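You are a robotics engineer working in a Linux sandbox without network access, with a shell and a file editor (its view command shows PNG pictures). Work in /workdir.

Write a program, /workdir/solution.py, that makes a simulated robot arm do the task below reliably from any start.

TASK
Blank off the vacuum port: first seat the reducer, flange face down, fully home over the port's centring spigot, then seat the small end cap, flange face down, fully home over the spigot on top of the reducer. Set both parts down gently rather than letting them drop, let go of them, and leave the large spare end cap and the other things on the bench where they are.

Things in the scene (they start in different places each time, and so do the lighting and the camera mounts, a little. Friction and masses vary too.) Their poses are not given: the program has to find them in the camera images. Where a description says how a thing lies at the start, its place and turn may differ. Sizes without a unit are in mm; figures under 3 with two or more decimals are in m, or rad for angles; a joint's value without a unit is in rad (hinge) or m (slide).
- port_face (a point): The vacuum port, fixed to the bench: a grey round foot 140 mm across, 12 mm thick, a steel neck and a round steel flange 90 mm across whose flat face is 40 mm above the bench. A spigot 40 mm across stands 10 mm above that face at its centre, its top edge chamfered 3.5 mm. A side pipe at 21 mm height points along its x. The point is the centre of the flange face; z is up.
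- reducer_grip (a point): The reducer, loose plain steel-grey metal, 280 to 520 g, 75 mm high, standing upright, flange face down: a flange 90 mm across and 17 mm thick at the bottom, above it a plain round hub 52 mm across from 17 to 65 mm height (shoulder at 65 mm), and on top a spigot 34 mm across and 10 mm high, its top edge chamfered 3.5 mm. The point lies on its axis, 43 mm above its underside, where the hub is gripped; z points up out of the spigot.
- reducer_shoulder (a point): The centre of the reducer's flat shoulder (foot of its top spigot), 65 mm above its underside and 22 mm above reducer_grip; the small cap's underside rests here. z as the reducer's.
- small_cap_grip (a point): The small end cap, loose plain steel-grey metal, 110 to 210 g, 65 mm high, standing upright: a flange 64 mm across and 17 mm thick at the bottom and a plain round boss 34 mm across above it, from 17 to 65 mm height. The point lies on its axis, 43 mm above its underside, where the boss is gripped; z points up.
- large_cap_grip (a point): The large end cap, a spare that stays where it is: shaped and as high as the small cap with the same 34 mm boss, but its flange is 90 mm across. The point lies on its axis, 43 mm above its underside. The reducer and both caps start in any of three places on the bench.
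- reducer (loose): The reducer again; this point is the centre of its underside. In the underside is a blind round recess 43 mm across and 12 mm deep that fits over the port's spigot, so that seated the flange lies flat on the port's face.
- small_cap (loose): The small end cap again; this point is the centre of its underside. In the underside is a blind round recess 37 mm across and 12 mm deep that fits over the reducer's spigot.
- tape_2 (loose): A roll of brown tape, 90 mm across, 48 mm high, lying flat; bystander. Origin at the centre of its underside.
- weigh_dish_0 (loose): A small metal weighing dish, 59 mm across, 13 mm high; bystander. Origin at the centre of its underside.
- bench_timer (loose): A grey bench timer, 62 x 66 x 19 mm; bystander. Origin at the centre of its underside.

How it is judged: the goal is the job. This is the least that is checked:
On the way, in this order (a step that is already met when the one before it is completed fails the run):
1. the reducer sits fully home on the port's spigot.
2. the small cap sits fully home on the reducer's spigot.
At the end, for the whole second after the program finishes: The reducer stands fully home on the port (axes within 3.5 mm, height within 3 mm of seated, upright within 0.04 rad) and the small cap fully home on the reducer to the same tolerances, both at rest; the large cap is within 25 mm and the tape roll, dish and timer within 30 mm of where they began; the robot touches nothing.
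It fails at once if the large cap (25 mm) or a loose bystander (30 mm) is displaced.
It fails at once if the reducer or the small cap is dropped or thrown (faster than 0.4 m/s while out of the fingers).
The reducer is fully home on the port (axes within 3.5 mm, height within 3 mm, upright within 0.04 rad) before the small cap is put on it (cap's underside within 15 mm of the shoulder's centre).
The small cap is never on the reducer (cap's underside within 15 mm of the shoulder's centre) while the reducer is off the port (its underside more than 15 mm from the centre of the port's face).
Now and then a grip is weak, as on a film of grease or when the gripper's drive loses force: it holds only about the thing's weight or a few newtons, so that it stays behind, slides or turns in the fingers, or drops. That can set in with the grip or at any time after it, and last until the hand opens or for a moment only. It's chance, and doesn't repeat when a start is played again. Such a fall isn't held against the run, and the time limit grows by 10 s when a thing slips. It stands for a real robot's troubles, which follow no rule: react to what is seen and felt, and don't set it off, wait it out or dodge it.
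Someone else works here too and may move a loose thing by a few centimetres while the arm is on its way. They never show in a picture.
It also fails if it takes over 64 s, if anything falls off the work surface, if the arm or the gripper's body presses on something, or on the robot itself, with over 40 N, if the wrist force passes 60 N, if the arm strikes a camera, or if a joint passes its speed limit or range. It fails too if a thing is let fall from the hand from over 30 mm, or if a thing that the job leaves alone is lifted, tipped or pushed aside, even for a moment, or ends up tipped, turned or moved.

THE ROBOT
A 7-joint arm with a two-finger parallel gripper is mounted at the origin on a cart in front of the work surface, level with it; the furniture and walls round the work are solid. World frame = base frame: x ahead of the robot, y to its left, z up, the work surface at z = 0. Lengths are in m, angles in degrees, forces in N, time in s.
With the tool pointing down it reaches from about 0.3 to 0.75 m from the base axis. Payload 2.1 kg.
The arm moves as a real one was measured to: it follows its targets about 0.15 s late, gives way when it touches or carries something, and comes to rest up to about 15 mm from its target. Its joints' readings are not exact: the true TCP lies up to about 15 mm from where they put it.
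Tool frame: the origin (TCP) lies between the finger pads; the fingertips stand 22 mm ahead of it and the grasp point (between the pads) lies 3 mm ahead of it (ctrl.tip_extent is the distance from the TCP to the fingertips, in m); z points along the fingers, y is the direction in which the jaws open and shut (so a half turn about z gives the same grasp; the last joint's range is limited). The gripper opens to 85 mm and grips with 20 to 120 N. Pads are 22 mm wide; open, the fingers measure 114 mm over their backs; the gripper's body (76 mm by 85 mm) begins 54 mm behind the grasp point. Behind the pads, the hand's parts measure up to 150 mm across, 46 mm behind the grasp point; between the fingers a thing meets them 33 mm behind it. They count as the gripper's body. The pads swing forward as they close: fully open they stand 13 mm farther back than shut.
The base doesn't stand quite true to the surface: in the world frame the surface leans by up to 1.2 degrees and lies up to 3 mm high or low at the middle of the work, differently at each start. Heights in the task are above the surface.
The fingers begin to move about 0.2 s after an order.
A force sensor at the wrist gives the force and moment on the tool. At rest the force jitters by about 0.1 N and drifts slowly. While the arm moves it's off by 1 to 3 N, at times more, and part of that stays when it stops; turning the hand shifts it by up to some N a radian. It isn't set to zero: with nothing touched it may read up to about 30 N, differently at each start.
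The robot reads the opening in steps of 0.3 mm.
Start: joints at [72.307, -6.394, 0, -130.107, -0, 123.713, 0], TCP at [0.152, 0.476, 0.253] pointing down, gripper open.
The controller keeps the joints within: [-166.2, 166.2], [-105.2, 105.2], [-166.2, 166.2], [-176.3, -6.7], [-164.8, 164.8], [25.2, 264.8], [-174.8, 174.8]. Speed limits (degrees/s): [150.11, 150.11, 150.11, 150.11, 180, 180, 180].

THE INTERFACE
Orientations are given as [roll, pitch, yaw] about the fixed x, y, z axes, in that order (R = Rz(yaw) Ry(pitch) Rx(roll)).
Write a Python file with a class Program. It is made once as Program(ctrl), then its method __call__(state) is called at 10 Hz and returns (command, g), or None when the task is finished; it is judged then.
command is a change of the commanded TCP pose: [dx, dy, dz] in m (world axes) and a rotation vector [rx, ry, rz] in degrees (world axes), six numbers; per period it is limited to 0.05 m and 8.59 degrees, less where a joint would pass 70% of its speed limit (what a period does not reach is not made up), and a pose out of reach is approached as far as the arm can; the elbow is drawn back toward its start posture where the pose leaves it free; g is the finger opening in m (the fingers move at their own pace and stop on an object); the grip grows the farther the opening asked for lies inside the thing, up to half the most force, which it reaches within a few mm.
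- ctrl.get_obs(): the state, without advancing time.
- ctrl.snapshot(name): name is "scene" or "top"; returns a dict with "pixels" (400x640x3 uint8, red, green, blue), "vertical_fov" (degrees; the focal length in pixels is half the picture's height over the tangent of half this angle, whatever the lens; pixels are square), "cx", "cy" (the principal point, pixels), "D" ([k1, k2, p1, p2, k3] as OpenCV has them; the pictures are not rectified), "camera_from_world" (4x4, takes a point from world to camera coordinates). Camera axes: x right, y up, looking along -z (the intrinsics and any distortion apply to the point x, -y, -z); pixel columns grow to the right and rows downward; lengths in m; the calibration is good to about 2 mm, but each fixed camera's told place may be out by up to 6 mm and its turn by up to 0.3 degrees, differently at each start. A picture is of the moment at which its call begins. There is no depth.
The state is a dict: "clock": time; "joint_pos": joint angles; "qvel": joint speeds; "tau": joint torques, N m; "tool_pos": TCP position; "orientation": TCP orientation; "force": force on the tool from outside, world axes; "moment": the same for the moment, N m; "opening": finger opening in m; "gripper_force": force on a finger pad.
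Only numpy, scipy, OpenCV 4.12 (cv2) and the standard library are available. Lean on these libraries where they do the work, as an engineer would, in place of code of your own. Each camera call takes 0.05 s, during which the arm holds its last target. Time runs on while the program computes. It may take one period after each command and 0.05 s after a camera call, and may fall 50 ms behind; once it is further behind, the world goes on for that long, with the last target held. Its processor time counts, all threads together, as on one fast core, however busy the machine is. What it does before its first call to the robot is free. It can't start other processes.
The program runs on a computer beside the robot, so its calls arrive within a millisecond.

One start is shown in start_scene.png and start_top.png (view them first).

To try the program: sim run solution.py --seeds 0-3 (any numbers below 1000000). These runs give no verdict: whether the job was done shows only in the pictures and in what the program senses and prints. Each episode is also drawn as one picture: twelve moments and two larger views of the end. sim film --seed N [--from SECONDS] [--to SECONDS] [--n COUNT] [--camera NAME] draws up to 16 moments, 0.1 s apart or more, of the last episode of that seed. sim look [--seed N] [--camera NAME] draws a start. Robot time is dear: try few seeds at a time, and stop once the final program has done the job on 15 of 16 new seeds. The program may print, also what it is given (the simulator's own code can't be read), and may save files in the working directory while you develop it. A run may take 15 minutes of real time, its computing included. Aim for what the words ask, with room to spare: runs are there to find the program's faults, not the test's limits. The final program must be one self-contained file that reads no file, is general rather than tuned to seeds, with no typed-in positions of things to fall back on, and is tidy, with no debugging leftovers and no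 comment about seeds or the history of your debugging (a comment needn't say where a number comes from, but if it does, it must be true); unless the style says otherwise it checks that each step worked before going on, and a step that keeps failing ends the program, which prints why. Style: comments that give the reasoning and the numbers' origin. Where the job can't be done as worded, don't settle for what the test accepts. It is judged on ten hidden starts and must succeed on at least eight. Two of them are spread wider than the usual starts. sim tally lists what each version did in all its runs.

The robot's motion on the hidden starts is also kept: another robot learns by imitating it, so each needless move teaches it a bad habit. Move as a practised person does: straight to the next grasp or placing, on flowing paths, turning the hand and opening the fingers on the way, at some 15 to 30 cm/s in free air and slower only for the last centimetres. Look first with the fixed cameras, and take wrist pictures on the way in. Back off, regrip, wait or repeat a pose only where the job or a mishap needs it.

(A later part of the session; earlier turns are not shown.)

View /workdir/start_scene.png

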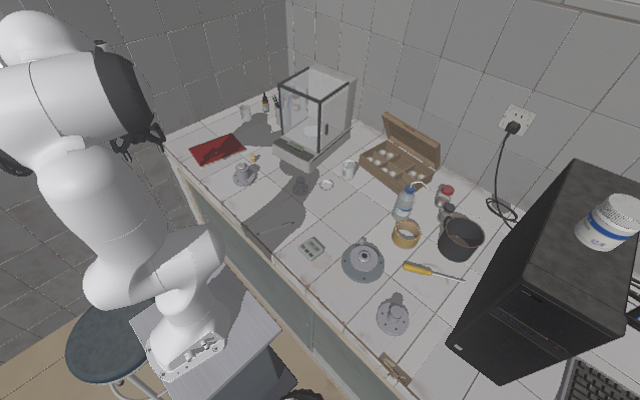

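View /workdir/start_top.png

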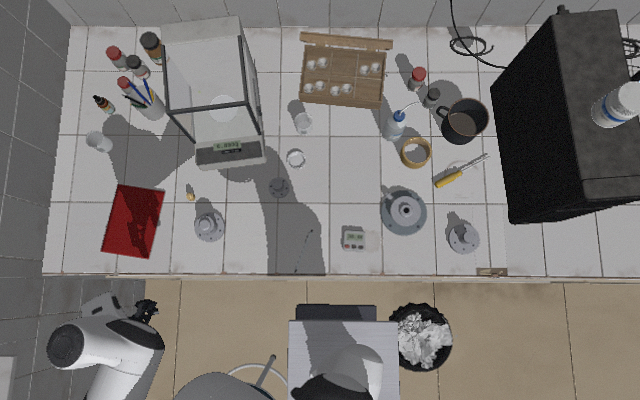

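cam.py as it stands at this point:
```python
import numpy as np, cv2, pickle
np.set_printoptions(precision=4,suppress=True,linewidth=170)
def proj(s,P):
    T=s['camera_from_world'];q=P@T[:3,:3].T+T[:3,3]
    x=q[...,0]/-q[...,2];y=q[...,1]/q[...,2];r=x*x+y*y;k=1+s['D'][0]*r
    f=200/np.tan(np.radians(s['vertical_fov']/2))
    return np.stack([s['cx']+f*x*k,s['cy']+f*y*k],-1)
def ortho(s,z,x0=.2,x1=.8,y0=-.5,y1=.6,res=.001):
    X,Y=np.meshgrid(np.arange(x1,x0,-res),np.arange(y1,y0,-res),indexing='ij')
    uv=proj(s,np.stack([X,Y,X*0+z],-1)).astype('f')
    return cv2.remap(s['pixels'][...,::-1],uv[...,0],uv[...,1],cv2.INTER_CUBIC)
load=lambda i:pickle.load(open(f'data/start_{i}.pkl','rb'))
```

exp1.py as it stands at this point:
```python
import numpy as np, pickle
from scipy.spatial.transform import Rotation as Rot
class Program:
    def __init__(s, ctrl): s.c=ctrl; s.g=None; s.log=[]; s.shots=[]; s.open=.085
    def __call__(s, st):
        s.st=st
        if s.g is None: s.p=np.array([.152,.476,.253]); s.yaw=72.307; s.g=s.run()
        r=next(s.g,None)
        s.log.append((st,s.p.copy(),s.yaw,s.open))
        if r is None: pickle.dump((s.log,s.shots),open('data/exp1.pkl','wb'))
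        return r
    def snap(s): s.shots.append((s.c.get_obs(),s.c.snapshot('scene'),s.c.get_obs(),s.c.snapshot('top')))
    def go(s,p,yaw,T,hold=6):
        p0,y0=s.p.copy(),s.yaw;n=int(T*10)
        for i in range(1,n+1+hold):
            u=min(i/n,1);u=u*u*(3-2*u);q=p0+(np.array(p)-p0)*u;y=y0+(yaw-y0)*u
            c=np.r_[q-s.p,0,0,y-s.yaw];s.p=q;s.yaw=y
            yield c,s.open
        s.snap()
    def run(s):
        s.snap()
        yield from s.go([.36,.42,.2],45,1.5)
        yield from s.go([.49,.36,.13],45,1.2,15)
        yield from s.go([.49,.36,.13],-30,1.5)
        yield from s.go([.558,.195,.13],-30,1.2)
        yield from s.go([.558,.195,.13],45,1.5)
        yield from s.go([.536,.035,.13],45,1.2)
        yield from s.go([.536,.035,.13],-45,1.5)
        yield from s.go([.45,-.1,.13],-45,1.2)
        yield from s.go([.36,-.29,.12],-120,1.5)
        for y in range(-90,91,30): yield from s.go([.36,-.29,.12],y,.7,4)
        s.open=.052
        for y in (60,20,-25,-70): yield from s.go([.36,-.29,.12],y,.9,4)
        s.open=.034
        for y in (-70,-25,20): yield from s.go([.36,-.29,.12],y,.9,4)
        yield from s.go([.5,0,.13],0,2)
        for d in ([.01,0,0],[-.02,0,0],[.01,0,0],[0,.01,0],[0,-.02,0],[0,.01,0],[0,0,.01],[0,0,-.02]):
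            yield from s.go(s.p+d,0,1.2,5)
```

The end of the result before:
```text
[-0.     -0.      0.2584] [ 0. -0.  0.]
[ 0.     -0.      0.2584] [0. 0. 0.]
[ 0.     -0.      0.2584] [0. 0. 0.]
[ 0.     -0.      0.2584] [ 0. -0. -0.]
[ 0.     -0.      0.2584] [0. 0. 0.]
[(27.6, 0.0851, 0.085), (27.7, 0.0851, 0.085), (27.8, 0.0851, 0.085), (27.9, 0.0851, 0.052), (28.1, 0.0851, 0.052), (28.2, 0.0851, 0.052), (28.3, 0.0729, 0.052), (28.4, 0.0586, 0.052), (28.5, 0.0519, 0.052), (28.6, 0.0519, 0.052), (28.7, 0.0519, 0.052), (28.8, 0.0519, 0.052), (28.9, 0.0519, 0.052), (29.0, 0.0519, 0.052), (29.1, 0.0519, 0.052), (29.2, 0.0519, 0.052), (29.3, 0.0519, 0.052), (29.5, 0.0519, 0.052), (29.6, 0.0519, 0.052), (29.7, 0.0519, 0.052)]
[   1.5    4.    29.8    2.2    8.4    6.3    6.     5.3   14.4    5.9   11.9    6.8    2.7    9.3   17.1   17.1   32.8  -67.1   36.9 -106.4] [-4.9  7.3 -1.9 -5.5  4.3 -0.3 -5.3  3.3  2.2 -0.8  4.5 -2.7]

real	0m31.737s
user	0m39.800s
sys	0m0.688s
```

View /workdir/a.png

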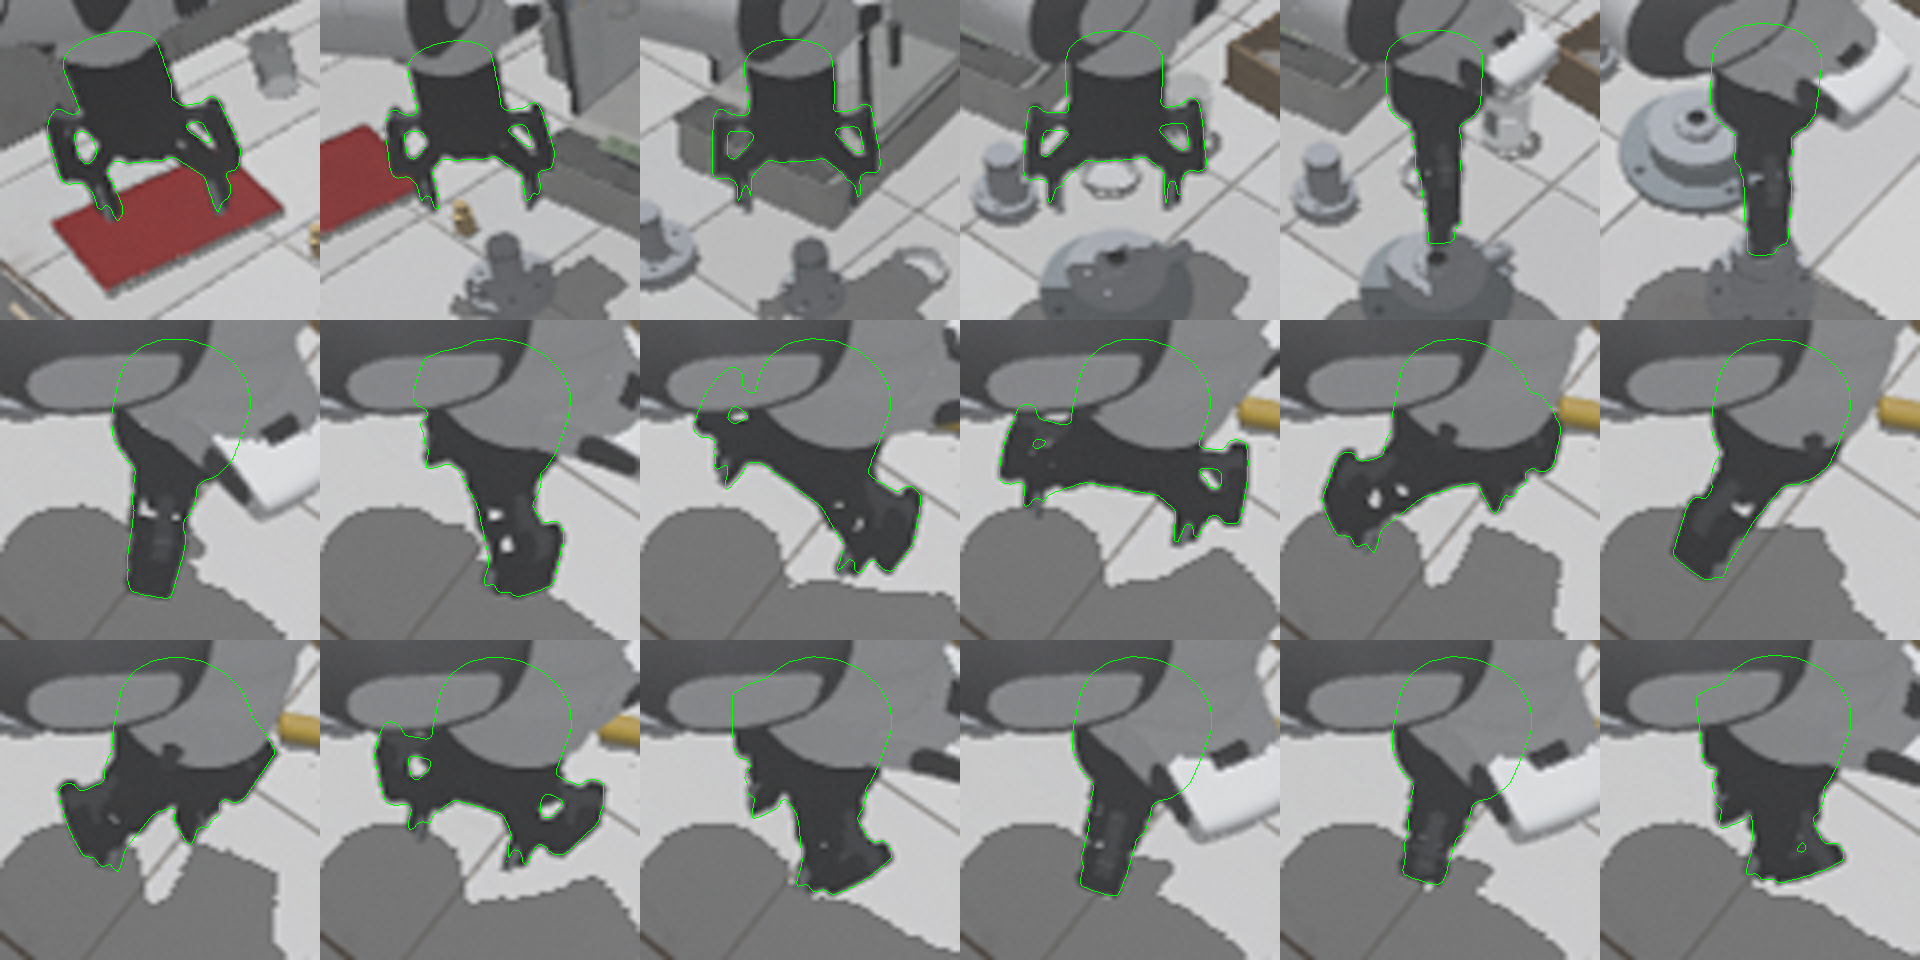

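```bash
cd /workdir; cat > p1.py <<'E'
"""Blank off the vacuum port: seat the reducer on the port, then the small cap on the reducer.

A recess finds its spigot from 5 mm off (1.5 mm of play and a 3.5 mm chamfer), but the
joint readings and the cameras' told poses are each out by two or three times that.  So
the program measures the hand in the same pictures as the parts, while it moves, and one
Kalman filter sorts the differences into camera, bench and joint errors.  What error is
left is felt at the spigot.  Units are m, rad, N and s unless a comment says otherwise.
"""
import itertools

import cv2
import numpy as np
from scipy.spatial.transform import Rotation

UP = np.array([0.0, 0.0, 1.0])
PORT, REDUCER, CAP, SPARE = "port", "reducer", "small cap", "large cap"

# Each thing as a stack of cylinders (radius, bottom, top), sizes from the task.  A spigot
# ends half way up its chamfer, where its edge shows.  The thickness of the port's flange
# and its black bore are read off the pictures.
SHAPES = {
    PORT: [(0.070, 0, 0.012), (0.045, 0.028, 0.040), (0.020, 0.040, 0.048), (0.009, 0.050, 0.050)],
    REDUCER: [(0.045, 0, 0.017), (0.026, 0.017, 0.065), (0.016, 0.065, 0.073)],
    CAP: [(0.032, 0, 0.017), (0.017, 0.017, 0.065)],
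    SPARE: [(0.045, 0, 0.017), (0.017, 0.017, 0.065)],
}
RADIUS = {name: shape[0][0] for name, shape in SHAPES.items()}
HEIGHT = {PORT: 0.050, REDUCER: 0.075, CAP: 0.065, SPARE: 0.065}
FACE = {PORT: 0.040, REDUCER: 0.065}        # height of the face that the next part rests on
SEAT_OF = {REDUCER: PORT, CAP: REDUCER}
WIDTH = {REDUCER: 0.052, CAP: 0.034}        # where it is gripped
SPIGOT = 0.010                              # height of either spigot
MIDDLE = 0.030                              # height of the middle of a thing's outline

# The arm is a Franka: its modified Denavit-Hartenberg rows (a, d, alpha in degrees), and
# the distance from joint 7 to the TCP that makes them agree with the reported TCP.
LINKS = [(0, 0.333, 0), (0, 0, -90), (0, 0.316, 90), (0.0825, 0, 90),
         (-0.0825, 0.384, -90), (0, 0, 90), (0.088, 0, 90)]
TOOL_LENGTH = 0.2584
# The dark round cover on top of the wrist, in the frame of link 6 about joint 7's origin
# (outward, up).  Fitted to pictures of the top camera, from which the arm hides the hand.
COVER_PLACE, COVER_RADIUS = np.array([0.0, 0.082]), 0.030


def norm(v):
    return np.linalg.norm(v, axis=-1)


def limited(v, size):
    """The vector v, shortened to the given size if it is longer."""
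    return v * min(1.0, size / max(norm(v), 1e-12))


def ramp(x, low, high):
    return float(np.clip((x - low) / (high - low), 0, 1))


def grid(radius, step):
    """The points of a square lattice within a circle about the origin."""
    line = np.arange(-int(radius / step), int(radius / step) + 1) * step
    points = np.stack(np.meshgrid(line, line), -1).reshape(-1, 2)
    return points[norm(points) <= radius + 1e-9]


class Arm:
    """Forward kinematics: the joints' origins and axes, the tool frame, the wrist cover."""

    def __init__(self, angles):
        frame, place, origins, frames = np.eye(3), np.zeros(3), [], []
        turns = Rotation.from_euler("XZ", np.c_[np.radians([row[2] for row in LINKS]), angles])
        for (a, d, _), turn in zip(LINKS, turns.as_matrix()):
            place = place + a * frame[:, 0]
            frame = frame @ turn
            place = place + d * frame[:, 2]
            origins.append(place)
            frames.append(frame)
        self.origins, self.frame = np.array(origins), frame
        self.tcp = place + TOOL_LENGTH * frame[:, 2]
        self.cover = place + frames[5][:, :2] @ COVER_PLACE


def hand_solids(opening):
    """Corner points of the convex pieces of the hand, in the tool frame.

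    The pivots and link lengths (mm) are those of a Robotiq 2F-85's four-bar fingers; the
    thicknesses are fitted to the hand's outline in pictures from all sides.
    """
    pad = 500 * opening
    root, drive = np.array([12.8, -79.0]), np.array([30.6, -85.5])
    knuckle = np.array([pad + 7.8, root[1] + np.sqrt(57.15 ** 2 - (pad - 5) ** 2)])
    heel = knuckle + [17.7, -6]
    span = heel - drive
    swing = np.arctan2(span[1], span[0]) - np.arccos(
        (31.7 ** 2 + span @ span - 47.7 ** 2) / (2 * 31.7 * norm(span)))
    elbow = drive + 31.7 * np.array([np.cos(swing), np.sin(swing)])
    bars = [  # the two ends (y, z), half the thickness, half the width along x
        (knuckle + [-6.5, 9], knuckle + [-6.5, 43.5], 1.5, 11), (knuckle, knuckle + [3, 29], 3, 8),
        (knuckle, heel, 6.3, 6), (root, knuckle, 5.3, 14.4), (elbow, heel, 5.9, 11.9),
        (drive, elbow, 6.8, 3)]
    angles = np.arange(12) * np.pi / 6
    ring = np.c_[np.cos(angles), np.sin(angles)]
    solids = []
    for a, b, thick, wide in bars:
        side = np.vstack([a + thick * ring, b + thick * ring])
        bar = np.c_[np.repeat([wide, -wide], len(side)), np.tile(side, (2, 1))]
        solids += [bar, bar * [1, -1, 1]]
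    palm = np.array([[9.3, 17, -51], [17, 33, -67], [17, 33, -90]])
    solids.append(np.vstack([palm * [i, j, 1] for i in (1, -1) for j in (1, -1)]))
    solids.append(np.c_[np.tile(37 * ring, (2, 1)), np.repeat([-106, -145], len(ring))])
    return [solid / 1000 for solid in solids]


# ------------------------------------------------------------------------------ vision

class Camera:
    """A snapshot's calibration, with its pose corrected by error = (shift, small turn)."""

    def __init__(self, shot, error):
        told = np.asarray(shot["camera_from_world"], float)
        self.eye = -told[:3, :3].T @ told[:3, 3] + error[:3]
        self.turn = np.diag([1.0, -1.0, -1.0]) @ told[:3, :3] @ cv2.Rodrigues(error[3:])[0]
        self.focal = len(shot["pixels"]) / 2 / np.tan(np.radians(shot["vertical_fov"]) / 2)
        self.matrix = np.array([[self.focal, 0, shot["cx"]], [0, self.focal, shot["cy"]], [0, 0, 1]])
        self.lens = np.asarray(shot["D"], float)

    def project(self, points):
        local = (np.reshape(points, (-1, 3)) - self.eye) @ self.turn.T
        pixels = cv2.projectPoints(local, np.zeros(3), np.zeros(3), self.matrix, self.lens)[0]
        return pixels.reshape(np.shape(points)[:-1] + (2,))

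    def slope(self, point):
        """Pixels per metre of a small move of the point, 2 x 3."""
        pixels = self.project(point + 1e-3 * np.eye(4, 3))
        return (pixels[:3] - pixels[3]).T / 1e-3


def thin_edges(pixels):
    """Edges at double resolution, as (cos, sin) of twice the angle of their normal.

    Steel may be lighter or darker than the bench, or differ only in tint, so an edge's sign
    is dropped and colour counts double.  Only crests are kept, and their strength levels
    off at about 1 % of contrast a pixel, so a faint rim weighs as much as a hard shadow.
    """
    mix = np.float32([[0.33, 0.33, 0.33], [0.82, 0, -0.82], [0.47, -0.94, 0.47]])
    planes = cv2.split(cv2.transform(pixels.astype(np.float32), mix))
    image = cv2.merge([cv2.GaussianBlur(p, (0, 0), s) for p, s in zip(planes, (0.5, 1, 1))])
    image = cv2.resize(image, None, fx=2, fy=2, interpolation=cv2.INTER_CUBIC)
    gx, gy = cv2.Scharr(image, -1, 1, 0, scale=1 / 16), cv2.Scharr(image, -1, 0, 1, scale=1 / 16)
    xx, yy, xy = (cv2.transform(p, np.ones((1, 3), np.float32)) for p in (gx * gx, gy * gy, gx * gy))
    steep = np.sqrt(xx + yy)
    cos2, sin2 = (cv2.GaussianBlur(p, (0, 0), 1) for p in (xx - yy, 2 * xy))
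    size, angle = cv2.cartToPolar(cos2, sin2)
    nx, ny = cv2.polarToCart(None, angle / 2)
    row, col = np.indices(steep.shape, np.float32)
    crest = ((steep >= cv2.remap(steep, col + nx, row + ny, cv2.INTER_LINEAR))
             & (steep >= cv2.remap(steep, col - nx, row - ny, cv2.INTER_LINEAR)))
    contrast = np.maximum(steep / (image[..., 0] + 20) - 0.004, 0)      # less the sensor's noise
    weight = crest * contrast / (contrast + 0.012) / (size + 1e-9)
    # The factor 2.75 gives a blurred crest its height back.
    return 2.75 * cv2.GaussianBlur(cv2.merge([cos2 * weight, sin2 * weight]), (0, 0), 1.1)


def dark_edges(pixels):
    """Edges of the darkest things at double resolution, as vectors from dark to light."""
    value = cv2.GaussianBlur(pixels.max(2).astype(np.float32), (0, 0), 0.5)
    value = cv2.resize(value, None, fx=2, fy=2, interpolation=cv2.INTER_CUBIC)
    gx, gy = cv2.Scharr(value, -1, 1, 0, scale=1 / 16), cv2.Scharr(value, -1, 0, 1, scale=1 / 16)
    near = np.ones((7, 7), np.uint8)
    black, light = np.percentile(value[::4, ::4], [3, 90])
    darkness = np.clip(1.2 - 2 * (cv2.erode(value, near) - black) / (light - black + 1), 0, 1)
    weight = (darkness / (cv2.dilate(cv2.magnitude(gx, gy), near) + 4)).astype(np.float32)
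    return cv2.merge([gx * weight, gy * weight])


class Patch:
    """An edge field of the part of a picture that lies within a margin of some pixels."""

    def __init__(self, pixels, around, margin, edges):
        size = np.array(pixels.shape[1::-1])
        self.low = np.clip(around.min(0) - margin - 4, 0, size - 8).astype(int)
        high = np.clip(around.max(0) + margin + 5, self.low + 8, size).astype(int)
        self.field = edges(pixels[self.low[1]:high[1], self.low[0]:high[0]])

    def scores(self, points, normals, shifts):
        """How well an outline lies on the edges at each shift: 1 is perfect, 0 is chance."""
        at = np.float32(2 * shifts)[:, None] + np.float32(2 * (points - self.low) + 0.5)
        found = cv2.remap(self.field, at, None, cv2.INTER_LINEAR).reshape(len(shifts), -1)
        return np.einsum("ij,j", found, np.float32(normals).ravel()) / len(points)

    def best(self, points, normals, shifts):
        """The best of the shifts, refined to a tenth of a pixel, and its score."""
        fine = shifts[self.scores(points, normals, shifts).argmax()] + grid(0.7, 0.1)
        scores = self.scores(points, normals, fine)
        return fine[scores.argmax()], float(scores.max())


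def outline(camera, name, base, axis=UP, step=0.003):
    """The edges of a thing that a camera sees: pixels, and normals as thin_edges has them."""
    frame = Rotation.from_rotvec(lean(axis)).as_matrix()
    eye = (camera.eye - base) @ frame
    bearing, slant = np.arctan2(eye[1], eye[0]), norm(eye[:2]) / norm(eye)
    points, tangents = [], []
    for radius, bottom, top in SHAPES[name]:
        a = bearing + np.linspace(0, 2 * np.pi, int(2 * np.pi * radius / step), endpoint=False)
        ring, along = radius * np.c_[np.cos(a), np.sin(a), 0 * a], np.c_[-np.sin(a), np.cos(a), 0 * a]
        foot = np.cos(a - bearing) * (top - bottom) * slant > 0.004     # over a pixel from the rim
        points += [ring + top * UP, ring[foot] + bottom * UP]
        tangents += [along, along[foot]]
        heights = np.linspace(bottom, top, int(1.5 * (top - bottom) * slant / step) + 2)[1:-1]
        for side in (radius, -radius):
            points.append(side * along[0] + heights[:, None] * UP)
            tangents.append(np.tile(UP, (len(heights), 1)))
    points, tangents = np.vstack(points), np.vstack(tangents)

    # Drop the points whose ray to the eye passes through one of the cylinders.
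    run = (eye - points)[:, :2] / (eye - points)[:, 2:]
    nearest = -(points[:, :2] * run).sum(1) / ((run * run).sum(1) + 1e-12)
    shown = np.ones(len(points), bool)
    for radius, bottom, top in SHAPES[name]:
        rise = np.clip(nearest, np.maximum(bottom - points[:, 2], 0), top - points[:, 2])
        shown &= (top < points[:, 2] + 1e-6) | (norm(points[:, :2] + rise[:, None] * run) > radius - 3e-4)
    points, tangents = base + points[shown] @ frame.T, tangents[shown] @ frame.T
    pixels = camera.project(points)
    along = camera.project(points + 1e-3 * tangents) - pixels
    twice = 2 * np.arctan2(along[:, 0], -along[:, 1])
    return pixels, np.c_[np.cos(twice), np.sin(twice)]


def lean(axis):
    """The rotation vector that takes the vertical to the given unit vector."""
    side = np.array([-axis[1], axis[0], 0])
    return side * np.arctan2(norm(side), axis[2]) / max(norm(side), 1e-12)


class Picture:
    """A snapshot, with the robot drawn into it as the world model has it at that moment."""

    def __init__(self, name, shot, world, opening):
        self.name, self.shot, self.pixels = name, shot, shot["pixels"]
        self.camera = camera = Camera(shot, world.x[SLOT[name]])
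        self.arm = arm = world.arm()
        solids = hand_solids(opening)
        corners = camera.project(arm.tcp + np.vstack(solids) @ arm.frame.T)
        self.hand = [cv2.convexHull(np.float32(part))[:, 0]
                     for part in np.split(corners, np.cumsum([len(s) for s in solids])[:-1])]
        # The links as capsules, a little stouter than they are.  The one across the wrist
        # is joint 6's housing; the last ends at the flange.
        shoulder, elbow, wrist, head = arm.origins[[1, 3, 5, 6]]
        housing = wrist + 0.07 * np.cross(arm.frame[:, 2], head - wrist) / norm(head - wrist)
        self.behind_arm = np.zeros(self.pixels.shape[:2], np.uint8)
        for a, b, radius in ((shoulder, arm.origins[2], 0.075), (arm.origins[2], elbow, 0.1),
                             (elbow, wrist, 0.07), (wrist, housing, 0.055), (wrist, head, 0.055),
                             (arm.cover, head + 0.08 * arm.frame[:, 2], 0.052)):
            ends = camera.project(np.array([a, b])).round().astype(int).tolist()
            width = 2 * radius * camera.focal / norm((a + b) / 2 - camera.eye)
            cv2.line(self.behind_arm, ends[0], ends[1], 1, int(width))
        self.behind_robot = self.behind_arm.copy()
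        for hull in self.hand:
            cv2.fillConvexPoly(self.behind_robot, np.int32(hull.round()), 1)
        self.behind_robot = cv2.dilate(self.behind_robot, np.ones((3, 3), np.uint8))

    @staticmethod
    def clear_of(mask, points):
        """Which of the points lie in the picture and off the mask."""
        return cv2.remap(mask, np.float32(points)[None], None, cv2.INTER_NEAREST, borderValue=1)[0] == 0

    def outline(self, name, base, axis):
        """A thing's outline less what the robot hides, or None if under a third is left."""
        points, normals = outline(self.camera, name, base, axis)
        shown = self.clear_of(self.behind_robot, points)
        return (points[shown], normals[shown]) if shown.mean() > 1 / 3 else None

    def hand_outline(self):
        """Points and outward normals of the hand's silhouette, drawn eight times enlarged."""
        corners = np.vstack(self.hand)
        low = corners.min(0) - 3
        mask = np.zeros(np.int32(8 * (corners.max(0) + 3 - low))[::-1], np.uint8)
        for hull in self.hand:
            cv2.fillConvexPoly(mask, np.int32(128 * (hull - low)), 1, shift=4)
        points, normals = [], []
        for contour in cv2.findContours(mask, cv2.RETR_LIST, cv2.CHAIN_APPROX_NONE)[0]:
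            if cv2.contourArea(contour) > 10 * 64:      # gaps under 10 pixels blur away
                line = contour[:, 0] / 8
                along = (np.roll(line, -5, 0) - np.roll(line, 5, 0))[::8]
                points.append(line[::8] + low)
                normals.append(along[:, ::-1] * [-1, 1] / (norm(along)[:, None] + 1e-9))
        return np.vstack(points), np.vstack(normals)

    def find_robot(self, radius):
        """Shift and score of the hand (scene camera) or of the wrist cover (top camera)."""
        if self.name == "scene":
            points, normals = self.hand_outline()
            shown = self.clear_of(self.behind_arm, points)
            if shown.mean() < 0.4:
                return None, 0.0
            points, normals = points[shown], normals[shown]
        else:
            a = np.linspace(0, 2 * np.pi, 60, endpoint=False)
            ring = np.c_[np.cos(a), np.sin(a)] @ self.arm.frame[:, :2].T
            points = self.camera.project(self.arm.cover + COVER_RADIUS * ring)
            normals = points - points.mean(0)
            normals /= norm(normals)[:, None]
        return Patch(self.pixels, points, radius + 4, dark_edges).best(points, normals, grid(radius, 0.8))


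def survey(top, scene):
    """Find the port and the three parts: {name: {camera: pixel of its middle}}, or None.

    The top view proposes places all over the bench within the arm's reach and the scene
    view, which shows the side walls, seconds them.  The large cap's outline also fits the
    reducer, so the names are dealt out together, for the best total without overlaps.
    """
    tile = 30           # an outline changes little over so many steps of 4.5 mm
    xs, ys = 0.25 + 0.0045 * np.arange(4 * tile), 0.0045 * np.arange(-4 * tile, 4 * tile)
    places = np.stack(np.meshgrid(xs, ys, [0.0], indexing="ij"), -1)[:, :, 0]
    middles = top.camera.project(places + MIDDLE * UP)
    patches = {view.name: Patch(view.pixels, view.camera.project(places[::17, ::17].reshape(-1, 3)),
                                25, thin_edges) for view in (top, scene)}

    def peaks(name, count):
        chart = np.zeros(places.shape[:2], np.float32)
        for i, j in itertools.product(range(0, len(xs), tile), range(0, len(ys), tile)):
            centre, block = (i + tile // 2, j + tile // 2), np.s_[i:i + tile, j:j + tile]
            chart[block] = patches["top"].scores(
                *outline(top.camera, name, places[centre], step=0.007),
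                middles[block].reshape(-1, 2) - middles[centre]).reshape(tile, tile)
        for _ in range(count):
            j, i = cv2.minMaxLoc(chart)[3]
            cv2.circle(chart, (j, i), 10, -1, -1)
            yield places[i, j]

    def rated(name, place):
        total, seen = 0.0, {}
        for view, doubt in ((top, 0.010), (scene, 0.025)):      # the two cameras' errors add up
            middle = place + MIDDLE * UP
            slope = view.camera.slope(middle)[:, :2]
            shift, score = patches[view.name].best(*outline(view.camera, name, place),
                                                   grid(doubt, 0.002) @ slope.T)
            total, seen[view.name] = total + score / 2, view.camera.project(middle) + shift
            place = place + np.append(np.linalg.solve(slope, shift), 0)
        return total, name, place, seen

    wide = list(peaks(REDUCER, 10))
    proposed = {PORT: peaks(PORT, 2), REDUCER: wide, SPARE: wide, CAP: peaks(CAP, 14)}
    options = [sorted((rated(name, place) for place in found), key=lambda o: -o[0])[:4]
               for name, found in proposed.items()]
    deals = [deal for deal in itertools.product(*options)
             if all(norm(a[2] - b[2]) > RADIUS[a[1]] + RADIUS[b[1]] - 0.015
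                    for a, b in itertools.combinations(deal, 2))]
    best = max(deals, key=lambda deal: sum(option[0] for option in deal), default=None)
    if best is None or min(option[0] for option in best) < SEEN:
        return None
    return {name: seen for _, name, _, seen in best}


# ------------------------------------------------------------------------- world model

# The filter's unknowns and their standard deviations before any picture: about half of
# the bounds that the task gives.
PRIORS = {
    "scene": [0.003] * 3 + [0.0025] * 3,    # error of a camera's place and turn
    "top": [0.003] * 3 + [0.0025] * 3,
    "bench": [0.002, 0.010, 0.010],         # height in the middle of the reach, slopes
    "joints": [0.006] * 7,                  # offsets that put the TCP some 7 mm out
    "flex": [0.001] * 3,                    # the TCP's error that offsets don't explain
    "held": [0.0] * 3,                      # the held part's underside in the tool frame
    **{name: [1.0] * 3 for name in SHAPES},     # the centre of each thing's underside
}
SLOT = {name: slice(end - len(prior), end) for (name, prior), end
        in zip(PRIORS.items(), itertools.accumulate(map(len, PRIORS.values())))}
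MID_REACH = np.array([0.5, 0.0, 0.0])
SEEN = 0.28         # a part's outline scores 0.4 to 0.7 on the part, under 0.2 on bare tiles


class World:
    """An iterated Kalman filter.  Measurements are given as functions of its state x."""

    def __init__(self):
        spread = np.concatenate(list(PRIORS.values()))
        self.x, self.cov = np.zeros(len(spread)), np.diag(spread ** 2)
        for name in SHAPES:
            self.x[SLOT[name]] = MID_REACH      # only where the iteration begins
        self.readings = None

    def read_joints(self, degrees):
        readings = np.radians(degrees)
        if self.readings is not None:           # the flex may change by 2 mm over a radian
            self.doubt("flex", 0.002 * np.sqrt(norm((readings - self.readings)[:6])))
        self.readings = readings

    def doubt(self, slot, spread):
        self.cov[SLOT[slot], SLOT[slot]] += np.eye(3) * np.square(spread)

    def arm(self, x=None):
        x = self.x if x is None else x
        arm = Arm(self.readings + x[SLOT["joints"]])
        arm.tcp, arm.cover = arm.tcp + x[SLOT["flex"]], arm.cover + x[SLOT["flex"]]
        return arm

    def on_tool(self, offset, x=None):
        arm = self.arm(x)
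        return arm.tcp + arm.frame @ offset

    def held(self, x=None, height=0.0):
        """A point on the axis of the part in the hand."""
        x = self.x if x is None else x
        return self.on_tool(x[SLOT["held"]] - height * UP, x)

    def place(self, name):
        return self.x[SLOT[name]].copy()

    def normal(self):
        tilted = np.append(-self.x[SLOT["bench"]][1:], 1)
        return tilted / norm(tilted)

    def face(self, name, x=None):
        return (self.x if x is None else x)[SLOT[name]] + FACE[name] * self.normal()

    def over_bench(self, point, x=None):
        bench = (self.x if x is None else x)[SLOT["bench"]]
        return point[2] - bench @ np.append(1, (point - MID_REACH)[:2])

    def linearised(self, function, x, slots):
        value = np.atleast_1d(function(x))
        slope = np.zeros((len(value), len(x)))
        for i in np.r_[tuple(SLOT[slot] for slot in slots)]:
            nudged = x.copy()
            nudged[i] += 1e-5
            slope[:, i] = (function(nudged) - value) / 1e-5
        return value, slope

    def measure(self, function, slots, value, noise, rounds=1):
        """Take in that function(x) = value, unless it is over four deviations off."""
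        x = self.x
        for _ in range(rounds):
            expected, slope = self.linearised(function, x, slots)
            surprise = value - expected - slope @ (self.x - x)
            trust = np.linalg.inv(slope @ self.cov @ slope.T + np.eye(len(expected)) * np.square(noise))
            gain = self.cov @ slope.T @ trust
            x = self.x + gain @ surprise
        if surprise @ trust @ surprise > 16:
            return False
        cov = self.cov - gain @ slope @ self.cov
        self.x, self.cov = x, (cov + cov.T) / 2
        return True

    def define(self, slot, function, slots, noise):
        """Set an unknown to a function of others, so that it shares their errors."""
        value, slope = self.linearised(function, self.x, slots)
        carry = np.eye(len(self.x))
        carry[SLOT[slot]] = slope
        self.x[SLOT[slot]], self.cov = value, carry @ self.cov @ carry.T
        self.doubt(slot, noise)

    def see(self, view, point, slots, pixel, noise, rounds=1):
        """Take in that point(x) shows at a pixel."""
        return self.measure(lambda x: Camera(view.shot, x[SLOT[view.name]]).project(point(x)),
                            (view.name, *slots), pixel, noise, rounds)

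    def see_thing(self, view, name, pixel, noise, axis=None):
        middle = MIDDLE * (self.normal() if axis is None else axis)
        return self.see(view, lambda x: x[SLOT[name]] + middle, [name], pixel, noise, rounds=4)

    def stand_on_bench(self, name):
        self.measure(lambda x: self.over_bench(x[SLOT[name]], x), (name, "bench"), 0, 0.0003, rounds=2)
E
cat > t1.py <<'E'
from p1 import *
from cam import load,pickle
import time
cv2.setNumThreads(1)
R=[];C=[]
old=pickle.load(open('res.pkl','rb'))
for i in range(24):
    d=load(i);w=World();w.read_joints(d['st']['joint_pos']);t=time.process_time()
    vs=[Picture(c,d[c][0],w,.085) for c in('top','scene')];f=survey(*vs)
    for n in f:
        for v in vs: assert w.see_thing(v,n,f[n][v.name],.3)
        w.stand_on_bench(n)
    t=time.process_time()-t
    r=np.array([[Camera(v.shot,w.x[SLOT[v.name]]).project(w.place(n)+.03*w.normal())-f[n][v.name] for v in vs] for n in f]);R.append(r)
    v=Picture('top',d['top'][0],w,.085);s,sc=v.find_robot(10);m=np.linalg.solve(v.camera.slope(v.arm.cover)[:,:2],s);C.append(m)
    print(i,'%.2f'%t,abs(r).max().round(2),[int(1e3*norm(w.place(n)-old[i][n][0][0])) for n in(PORT,REDUCER,CAP)],w.place(SPARE),w.x[SLOT['bench']],m*1e3,round(sc,2),vs[1].find_robot(8))
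print(np.std(R,0).reshape(4,4),np.mean(R,0).reshape(4,4),np.mean(C,0),np.std(C,0))
import p1
log,sh=pickle.load(open('data/exp1.pkl','rb'))
for a,s,b,t in sh[:18]+sh[24:26]:
    w=World();w.read_joints(a['joint_pos']);t0=time.process_time();v=Picture('scene',s,w,a['opening']);o=[v.find_robot(8)];t0=time.process_time()-t0;v=Picture('top',t,w,.085)
    for p1.COVER_RADIUS in(.028,.029,.030,.031,.032):o.append(round(v.find_robot(10)[1],2))
    p1.COVER_RADIUS=.03
    print(a['tool_pos'],o,np.linalg.solve(v.camera.slope(v.arm.cover)[:,:2],v.find_robot(10)[0])*1e3,round(t0,3))
E
OMP_NUM_THREADS=1 OPENBLAS_NUM_THREADS=1 python3 t1.py
```

```text
0 0.72 0.19 [2, 2, 3] [0.4868 0.3572 0.0031] [-0.     -0.0001  0.0085] [ 6.9372 -3.6127] 0.4 (array([-2.9,  0.5]), 0.3808813989162445)
1 0.66 0.28 [5, 4, 5] [ 0.504   0.3857 -0.0003] [-0.0001 -0.0003 -0.0007] [ 3.1771 -4.702 ] 0.44 (array([-1.5,  1.8]), 0.40820640325546265)
2 0.70 0.1 [5, 6, 5] [0.4772 0.1872 0.0011] [-0.0001  0.0026  0.007 ] [ 2.9124 -2.7117] 0.28 (array([-3.8,  1.7]), 0.4359603822231293)
3 0.71 0.22 [2, 2, 3] [ 0.4287  0.2069 -0.0014] [-0.      0.0062 -0.0044] [ 2.7737 -7.7503] 0.33 (array([-2.1,  3. ]), 0.42371851205825806)
4 0.66 0.25 [2, 4, 2] [ 0.4567  0.1769 -0.0007] [ 0.0005 -0.0012 -0.007 ] [ 2.0203 -7.2761] 0.27 (array([-4.4,  2.5]), 0.35745906829833984)
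5 0.74 0.24 [1, 0, 1] [ 0.4277 -0.1695  0.0005] [ 0.0002  0.0007 -0.0015] [ 4.3214 -8.2922] 0.29 (array([-2. ,  2.4]), 0.3401089310646057)
6 0.66 0.31 [3, 3, 3] [0.4544 0.1876 0.0008] [0.0004 0.0004 0.0025] [ 2.4659 -5.441 ] 0.27 (array([-2.8,  1.2]), 0.3842933475971222)
7 0.73 0.21 [3, 4, 4] [0.4697 0.2357 0.002 ] [-0.0003  0.002   0.01  ] [-0.7194 -8.014 ] 0.31 (array([-2.4,  2.3]), 0.4050987660884857)
8 0.73 0.27 [3, 3, 4] [ 0.4942  0.167  -0.0009] [ 0.0004 -0.0001 -0.0077] [ 5.1584 -6.9822] 0.34 (array([-0.6,  1.8]), 0.3572823405265808)
9 0.66 0.15 [4, 5, 5] [ 0.4511 -0.2499  0.0001] [-0.      0.0001 -0.0004] [ 6.4133 -2.8203] 0.27 (array([-4.6,  1.2]), 0.41139549016952515)
10 0.71 0.28 [2, 3, 1] [0.4691 0.2016 0.0017] [ 0.0005 -0.004   0.0056] [ 5.7742 -5.0272] 0.4 (array([-2.7,  0. ]), 0.3782757520675659)
11 0.65 0.21 [1, 1, 3] [ 0.499   0.3721 -0.0041] [-0.0001  0.0049 -0.0105] [-2.9571 -8.8691] 0.3 (None, 0.0)
12 0.73 0.27 [3, 4, 4] [ 0.3639  0.2468 -0.0034] [-0.0002  0.0065 -0.0094] [ 2.5062 -6.6833] 0.32 (array([-1.5,  2.8]), 0.4064193069934845)
13 0.72 0.2 [2, 2, 3] [ 0.4336 -0.3011 -0.0007] [-0.0001 -0.001   0.0021] [ 3.9467 -3.3756] 0.37 (array([-3.1,  1.8]), 0.4366583824157715)
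14 0.70 0.19 [1, 1, 0] [ 0.4273  0.2144 -0.0011] [-0.      0.0019 -0.0042] [ 0.4443 -0.2429] 0.4 (array([-4.3,  1.1]), 0.4045535922050476)
15 0.71 0.26 [4, 4, 3] [ 0.5167 -0.2149 -0.0024] [-0.0005  0.0001  0.0091] [ 3.9836 -6.8664] 0.29 (array([-1.6,  1.9]), 0.4215492904186249)
16 0.72 0.15 [6, 6, 7] [ 0.487   0.3532 -0.0023] [ 0.0006 -0.003  -0.0081] [ 2.2931 -4.5509] 0.32 (array([-1.5,  1.3]), 0.38520437479019165)
17 0.70 0.12 [3, 4, 2] [0.4922 0.3744 0.0018] [0.0004 0.0011 0.0036] [ 0.1427 -5.1797] 0.34 (array([-2.9,  1.3]), 0.3457733690738678)
18 0.70 0.3 [4, 4, 3] [0.4685 0.3273 0.0008] [-0.0003  0.0042  0.0036] [ 1.7847 -7.7051] 0.34 (array([-0.6,  2. ]), 0.3789842128753662)
19 0.71 0.17 [6, 7, 7] [0.4305 0.4077 0.0023] [-0.0007  0.0001  0.0071] [ 1.0193 -5.7492] 0.32 (array([-4.1,  3.1]), 0.4135172665119171)
20 0.72 0.29 [4, 4, 5] [ 0.472   0.1598 -0.0011] [ 0.0002  0.0077 -0.0071] [ 3.2415 -6.794 ] 0.43 (array([-1.8,  2. ]), 0.4686860740184784)
21 0.74 0.18 [0, 0, 0] [ 0.445   0.3591 -0.0004] [ 0.0002  0.0002 -0.0014] [5.1948 0.6363] 0.35 (array([-3.5,  0.4]), 0.20211996138095856)
22 0.61 0.21 [3, 5, 4] [ 0.4657 -0.2958  0.0028] [-0.0004 -0.0011 -0.0108] [ 1.2303 -5.5234] 0.33 (array([-3.2,  3.2]), 0.3574061095714569)
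23 0.73 0.14 [3, 4, 4] [ 0.4796  0.3862 -0.0025] [ 0.0004  0.0038 -0.0072] [ 3.7826 -6.8385] 0.34 (array([-3.1,  1.6]), 0.3732409179210663)
[[0.1079 0.0446 0.0859 0.0993]
 [0.0886 0.0886 0.1413 0.0857]
 [0.0827 0.0844 0.117  0.0932]
 [0.0622 0.0672 0.0817 0.0927]] [[ 0.0295 -0.0799 -0.1201  0.0738]
 [-0.0133  0.0457  0.0203 -0.0342]
 [-0.02    0.0217  0.0182 -0.0071]
 [-0.0238  0.0431  0.0528 -0.0322]] [ 0.0028 -0.0054] [0.0023 0.0024]
[0.1519 0.4762 0.251 ] [(array([-3. ,  0.5]), 0.38550910353660583), 0.34, 0.33, 0.42, 0.42, 0.43] [ 8.8856 -4.3097] 0.007
[0.3584 0.4163 0.1975] [(array([-2.3,  0.3]), 0.5692670345306396), 0.39, 0.43, 0.46, 0.54, 0.6] [ 5.4866 -5.3742] 0.007
[0.4863 0.3589 0.1272] [(array([-2.1,  0.4]), 0.5836322903633118), 0.4, 0.41, 0.47, 0.57, 0.66] [ 3.1464 -5.9611] 0.006
[0.4881 0.3575 0.1285] [(array([-2. ,  0.3]), 0.6814255118370056), 0.38, 0.42, 0.47, 0.57, 0.67] [ 3.1415 -5.9515] 0.005
[0.5595 0.1967 0.1246] [(array([-1.9,  0. ]), 0.5202775597572327), 0.4, 0.41, 0.44, 0.56, 0.64] [-1.5309  1.2287] 0.004
[0.5595 0.1977 0.1249] [(array([-2.2,  0.3]), 0.4061111509799957), 0.42, 0.43, 0.46, 0.55, 0.62] [ 0.1935 -3.9814] 0.006
[0.5376 0.0328 0.1251] [(array([-2.1,  0.5]), 0.50318843126297), 0.39, 0.42, 0.46, 0.59, 0.75] [-0.1884  3.5471] 0.006
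[0.5376 0.0331 0.1254] [(array([-2.1,  0.2]), 0.6384192705154419), 0.37, 0.42, 0.46, 0.61, 0.75] [0.2487 3.7481] 0.004
[ 0.4511 -0.0986  0.1258] [(array([-2.1,  0.5]), 0.6042772531509399), 0.39, 0.4, 0.44, 0.57, 0.75] [1.9229 5.3965] 0.004
[ 0.3551 -0.2868  0.1187] [(None, 0.0), 0.32, 0.35, 0.34, 0.39, 0.47] [-2.1902  3.727 ] 0.002
[ 0.3564 -0.2858  0.1188] [(None, 0.0), 0.32, 0.32, 0.36, 0.4, 0.47] [-1.7907  3.6912] 0.002
[ 0.3566 -0.2858  0.1188] [(array([-2. , -0.3]), 0.5875202417373657), 0.32, 0.34, 0.34, 0.42, 0.47] [-1.9911  3.513 ] 0.004
[ 0.3566 -0.2858  0.1188] [(array([-2.3,  0. ]), 0.5803745985031128), 0.33, 0.34, 0.34, 0.41, 0.46] [-2.1916  3.335 ] 0.004
[ 0.3566 -0.2857  0.1188] [(None, 0.0), 0.33, 0.34, 0.35, 0.4, 0.46] [-1.991  3.513] 0.002
[ 0.3567 -0.2857  0.1188] [(None, 0.0), 0.33, 0.34, 0.38, 0.41, 0.46] [-2.1916  3.335 ] 0.002
[ 0.3566 -0.2857  0.1186] [(None, 0.0), 0.34, 0.34, 0.36, 0.41, 0.47] [-2.1914  3.5316] 0.002
[ 0.3565 -0.2856  0.1184] [(None, 0.0), 0.33, 0.31, 0.36, 0.4, 0.46] [-1.9918  3.5143] 0.002
[ 0.3556 -0.2868  0.1184] [(array([-1.8, -0.3]), 0.6027917861938477), 0.32, 0.34, 0.35, 0.4, 0.47] [-1.7905  3.6916] 0.005
[0.5009 0.0014 0.1272] [(array([-2. ,  0.2]), 0.5896868109703064), 0.39, 0.4, 0.39, 0.53, 0.74] [1.7367 4.6865] 0.005
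[0.5107 0.0005 0.1276] [(array([-2. ,  0.3]), 0.5812762379646301), 0.4, 0.38, 0.4, 0.52, 0.73] [ 0.4038 -2.89  ] 0.005
```

```bash
cd /workdir; cat > t2.py <<'E'
from p1 import *
import p1
from cam import load,pickle
log,sh=pickle.load(open('data/exp1.pkl','rb'))
T=[];U=[]
for a,s,b,t in [sh[i] for i in(0,1,2,5,6,8,14,24)]:
    w=World();w.read_joints(a['joint_pos']);v=Picture('top',t,w,.085);o=[]
    for p1.COVER_RADIUS in(.032,.033,.034,.035,.036,.038):o.append(round(v.find_robot(10)[1],2))
    p1.COVER_RADIUS=.0335
    print(a['tool_pos'],o,np.linalg.solve(v.camera.slope(v.arm.cover)[:,:2],v.find_robot(10)[0])*1e3)
    c=v.camera.project(v.arm.cover)+v.find_robot(10)[0]
    I=cv2.resize(cv2.getRectSubPix(v.pixels,(70,70),tuple(c)),(400,400));cv2.circle(I,(200,200),3,(0,255,0));U.append(I)
    v=Picture('scene',s,w,.085);I=cv2.resize(v.pixels[...,::-1],None,fx=2,fy=2);cv2.drawContours(I,cv2.findContours(cv2.resize(v.behind_arm,None,fx=2,fy=2),1,1)[0],-1,(0,255,0))
    T.append(cv2.getRectSubPix(I,(400,400),tuple(2*v.camera.project(v.arm.tcp+.15*UP)-[40,0])))
cv2.imwrite('a.png',np.vstack([np.hstack(T[:4]),np.hstack(T[4:]),np.hstack(U[::2])]))
C=[]
for i in range(24):
    d=load(i);w=World();w.read_joints(d['st']['joint_pos']);v=Picture('top',d['top'][0],w,.085);s,sc=v.find_robot(10);C.append([*np.linalg.solve(v.camera.slope(v.arm.cover)[:,:2],s)*1e3,sc])
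print(np.array(C).T.round(2),np.mean(C,0),np.std(C,0))
E
python3 t2.py
```

View /workdir/a.png

```text
[0.1519 0.4762 0.251 ] [0.43, 0.38, 0.36, 0.32, 0.27, 0.21] [ 6.3604 -1.1308]
[0.3584 0.4163 0.1975] [0.6, 0.52, 0.42, 0.36, 0.3, 0.22] [ 1.6107 -5.6896]
[0.4863 0.3589 0.1272] [0.66, 0.61, 0.48, 0.4, 0.35, 0.31] [ 2.5315 -2.3137]
[0.5595 0.1977 0.1249] [0.62, 0.56, 0.47, 0.41, 0.35, 0.28] [ 1.7535 -0.8052]
[0.5376 0.0328 0.1251] [0.75, 0.69, 0.5, 0.41, 0.34, 0.28] [0.6602 0.8252]
[ 0.4511 -0.0986  0.1258] [0.75, 0.76, 0.56, 0.43, 0.35, 0.28] [0.6439 2.2048]
[ 0.3567 -0.2857  0.1188] [0.46, 0.42, 0.35, 0.31, 0.26, 0.21] [1.8098 3.3654]
[0.5009 0.0014 0.1272] [0.74, 0.78, 0.6, 0.43, 0.36, 0.26] [1.2847 1.2039]
[[ 6.35 -1.93  4.73  1.09  0.95  2.6  -0.75 -1.05  1.04  9.06  1.24 -5.05  1.1   3.56 -3.45  0.83 -2.31 -3.08  3.59  2.84 -1.31  3.18 -0.18  2.67]
 [-1.45  1.4  -0.71 -6.32 -2.56 -4.68 -4.89 -4.69 -4.24  0.18 -7.68 -4.62 -0.16 -0.49 -2.04 -1.28 -5.87 -1.41 -1.6   0.87 -6.17  3.3  -4.25 -5.42]
 [ 0.37  0.39  0.32  0.3   0.21  0.33  0.34  0.3   0.29  0.31  0.38  0.34  0.32  0.37  0.36  0.31  0.33  0.32  0.38  0.32  0.45  0.36  0.34  0.35]] [ 1.0712 -2.699   0.336 ] [3.1677 2.7729 0.0434]
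```

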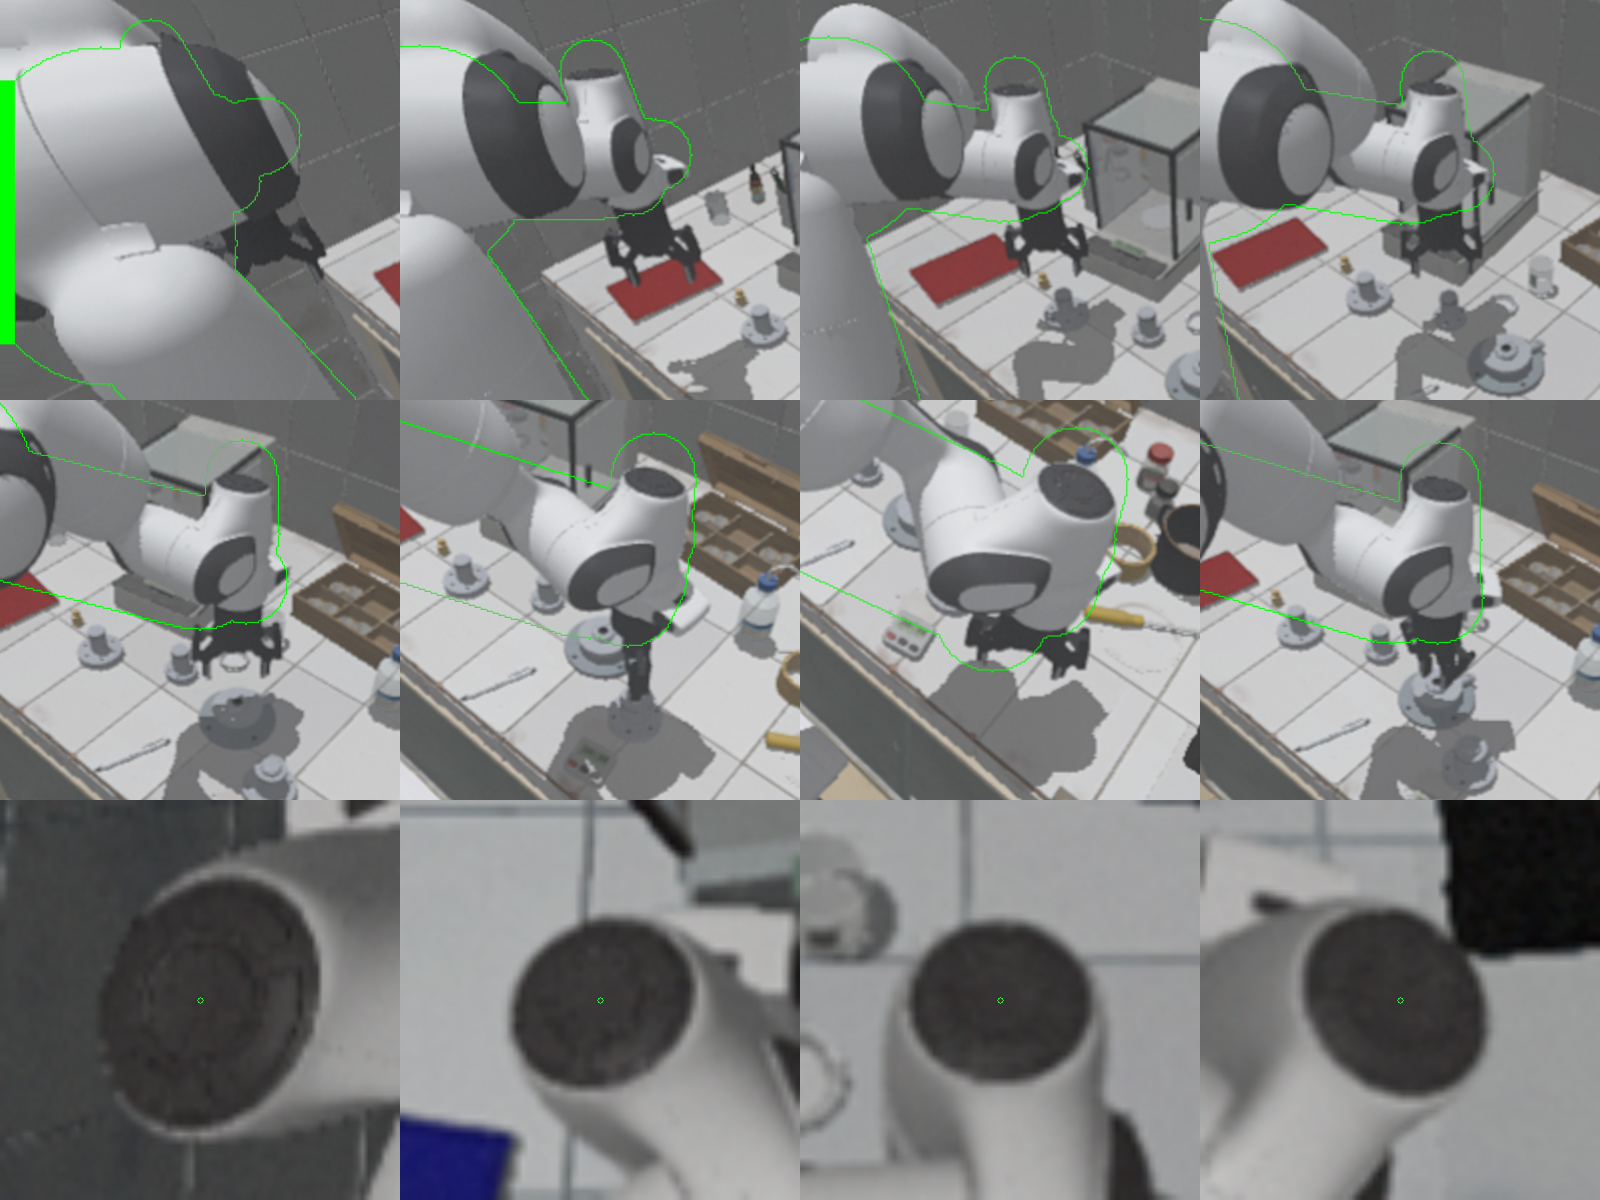

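```bash
cd /workdir; python3 - <<'E'
s=open('p1.py').read()
s=s.replace('''# The dark round cover on top of the wrist, in the frame of link 6 about joint 7's origin
# (outward, up).  Fitted to pictures of the top camera, from which the arm hides the hand.
COVER_PLACE, COVER_RADIUS = np.array([0.0, 0.082]), 0.030''','''# The arm hides the hand from the top camera, but both cameras see the dark round cover on
# top of the wrist.  Its centre (from joint 7's origin, in the frame of link 6), radius and
# outward slope are fitted to pictures.
COVER_PLACE, COVER_RADIUS, COVER_SLOPE = np.array([0.0, 0.082, 0.0]), 0.033, 0.3''')
s=s.replace('''        self.cover = place + frames[5][:, :2] @ COVER_PLACE
''','''        self.cover, self.cover_frame = place + frames[5] @ COVER_PLACE, frames[5]
''')
a=s.index('    def find_robot');b=s.index('def survey')
s=s[:a]+'''    def find_hand(self, radius):
        """Shift and score of the hand's outline, sought within a radius in pixels."""
        points, normals = self.hand_outline()
        shown = self.clear_of(self.behind_arm, points)
        if shown.mean() < 0.25:
            return None, 0.0
        patch = Patch(self.pixels, points, radius + 4, dark_edges)
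        return patch.best(points[shown], normals[shown], grid(radius, 0.8))

    def find_cover(self, radius):
        """The same for the rim of the wrist's cover."""
        a = np.linspace(0, 2 * np.pi, 60, endpoint=False)
        ring = np.c_[np.cos(a) * np.cos(COVER_SLOPE), -np.cos(a) * np.sin(COVER_SLOPE), np.sin(a)]
        points = self.camera.project(self.arm.cover + COVER_RADIUS * ring @ self.arm.cover_frame.T)
        along = np.roll(points, -1, 0) - np.roll(points, 1, 0)
        normals = along[:, ::-1] * [1, -1] / norm(along).mean()
        return Patch(self.pixels, points, radius + 4, dark_edges).best(points, normals, grid(radius, 0.8))


'''+s[b:]
s=s.replace("wrist + 0.07 * np.cross","wrist + 0.045 * np.cross").replace("elbow, 0.1)","elbow, 0.09)").replace("(elbow, wrist, 0.07), (wrist, housing, 0.055), (wrist, head, 0.055)","(elbow, wrist, 0.06), (wrist, housing, 0.048), (housing, head, 0.048)").replace("capsules, a little stouter than they are.  The one across the wrist\n        # is joint","capsules, sized to cover them in the pictures.  The one across the\n        # wrist is joint")
open('p1.py','w').write(s)
E
cat > t2.py <<'E'
from p1 import *
import p1
from cam import load,pickle
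log,sh=pickle.load(open('data/exp1.pkl','rb'))
V=[]
for a,s,b,t in [sh[i] for i in(1,2,5,6,8,14,24)]:
    w=World();w.read_joints(a['joint_pos']);V.append((Picture('top',t,w,.085),Picture('scene',s,w,.085)))
for p1.COVER_SLOPE in(.05,.1,.15,.2,.25,.3):
    print(p1.COVER_SLOPE,end=' ')
    for p1.COVER_RADIUS in(.032,.033,.0335,.034,.035):print(np.mean([[v.find_cover(12)[1] for v in p] for p in V],0).round(2),end='')
    print()
p1.COVER_SLOPE=.15;p1.COVER_RADIUS=.0335
for p in V:print([v.find_cover(12) for v in p],p[1].find_hand(8))
E
python3 t2.py
```

```text
0.05 [0.68 0.43][0.69 0.42][0.61 0.41][0.53 0.4 ][0.4  0.38]
0.1 [0.66 0.56][0.74 0.54][0.7  0.53][0.6  0.51][0.41 0.46]
0.15 [0.58 0.6 ][0.76 0.63][0.76 0.63][0.7  0.62][0.47 0.56]
0.2 [0.48 0.51][0.7  0.58][0.75 0.6 ][0.75 0.62][0.58 0.6 ]
0.25 [0.43 0.41][0.59 0.44][0.67 0.46][0.71 0.48][0.65 0.5 ]
0.3 [0.41 0.37][0.5  0.36][0.56 0.36][0.6  0.35][0.62 0.35]
[(array([ 2.2, -1.7]), 0.7486513257026672), (array([1.2, 2.1]), 0.5463319420814514)] (array([-2.3,  0.3]), 0.569133460521698)
[(array([ 1.6, -0.7]), 0.8117029070854187), (array([1.1, 2.3]), 0.6008043885231018)] (array([-2.1,  0.3]), 0.584886372089386)
[(array([0.6, 0. ]), 0.7180353403091431), (array([0.4, 3.1]), 0.5849564671516418)] (array([-2.1,  0.3]), 0.40638184547424316)
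[(array([-0.4, -0.1]), 0.8057880401611328), (array([0.5, 3.6]), 0.5827797055244446)] (array([-2. ,  0.5]), 0.5053189992904663)
[(array([-1.2, -0.3]), 0.8298088312149048), (array([0.1, 4.2]), 0.7141467332839966)] (array([-2. ,  0.3]), 0.5761979818344116)
[(array([-2.7, -0.6]), 0.5782562494277954), (array([-0.7,  5.1]), 0.7465996146202087)] (array([-2.1,  0. ]), 0.5856367349624634)
[(array([-0.6, -0.6]), 0.8208104968070984), (array([0.4, 3.6]), 0.6602271795272827)] (array([4.2, 5.8]), 0.22506427764892578)
```

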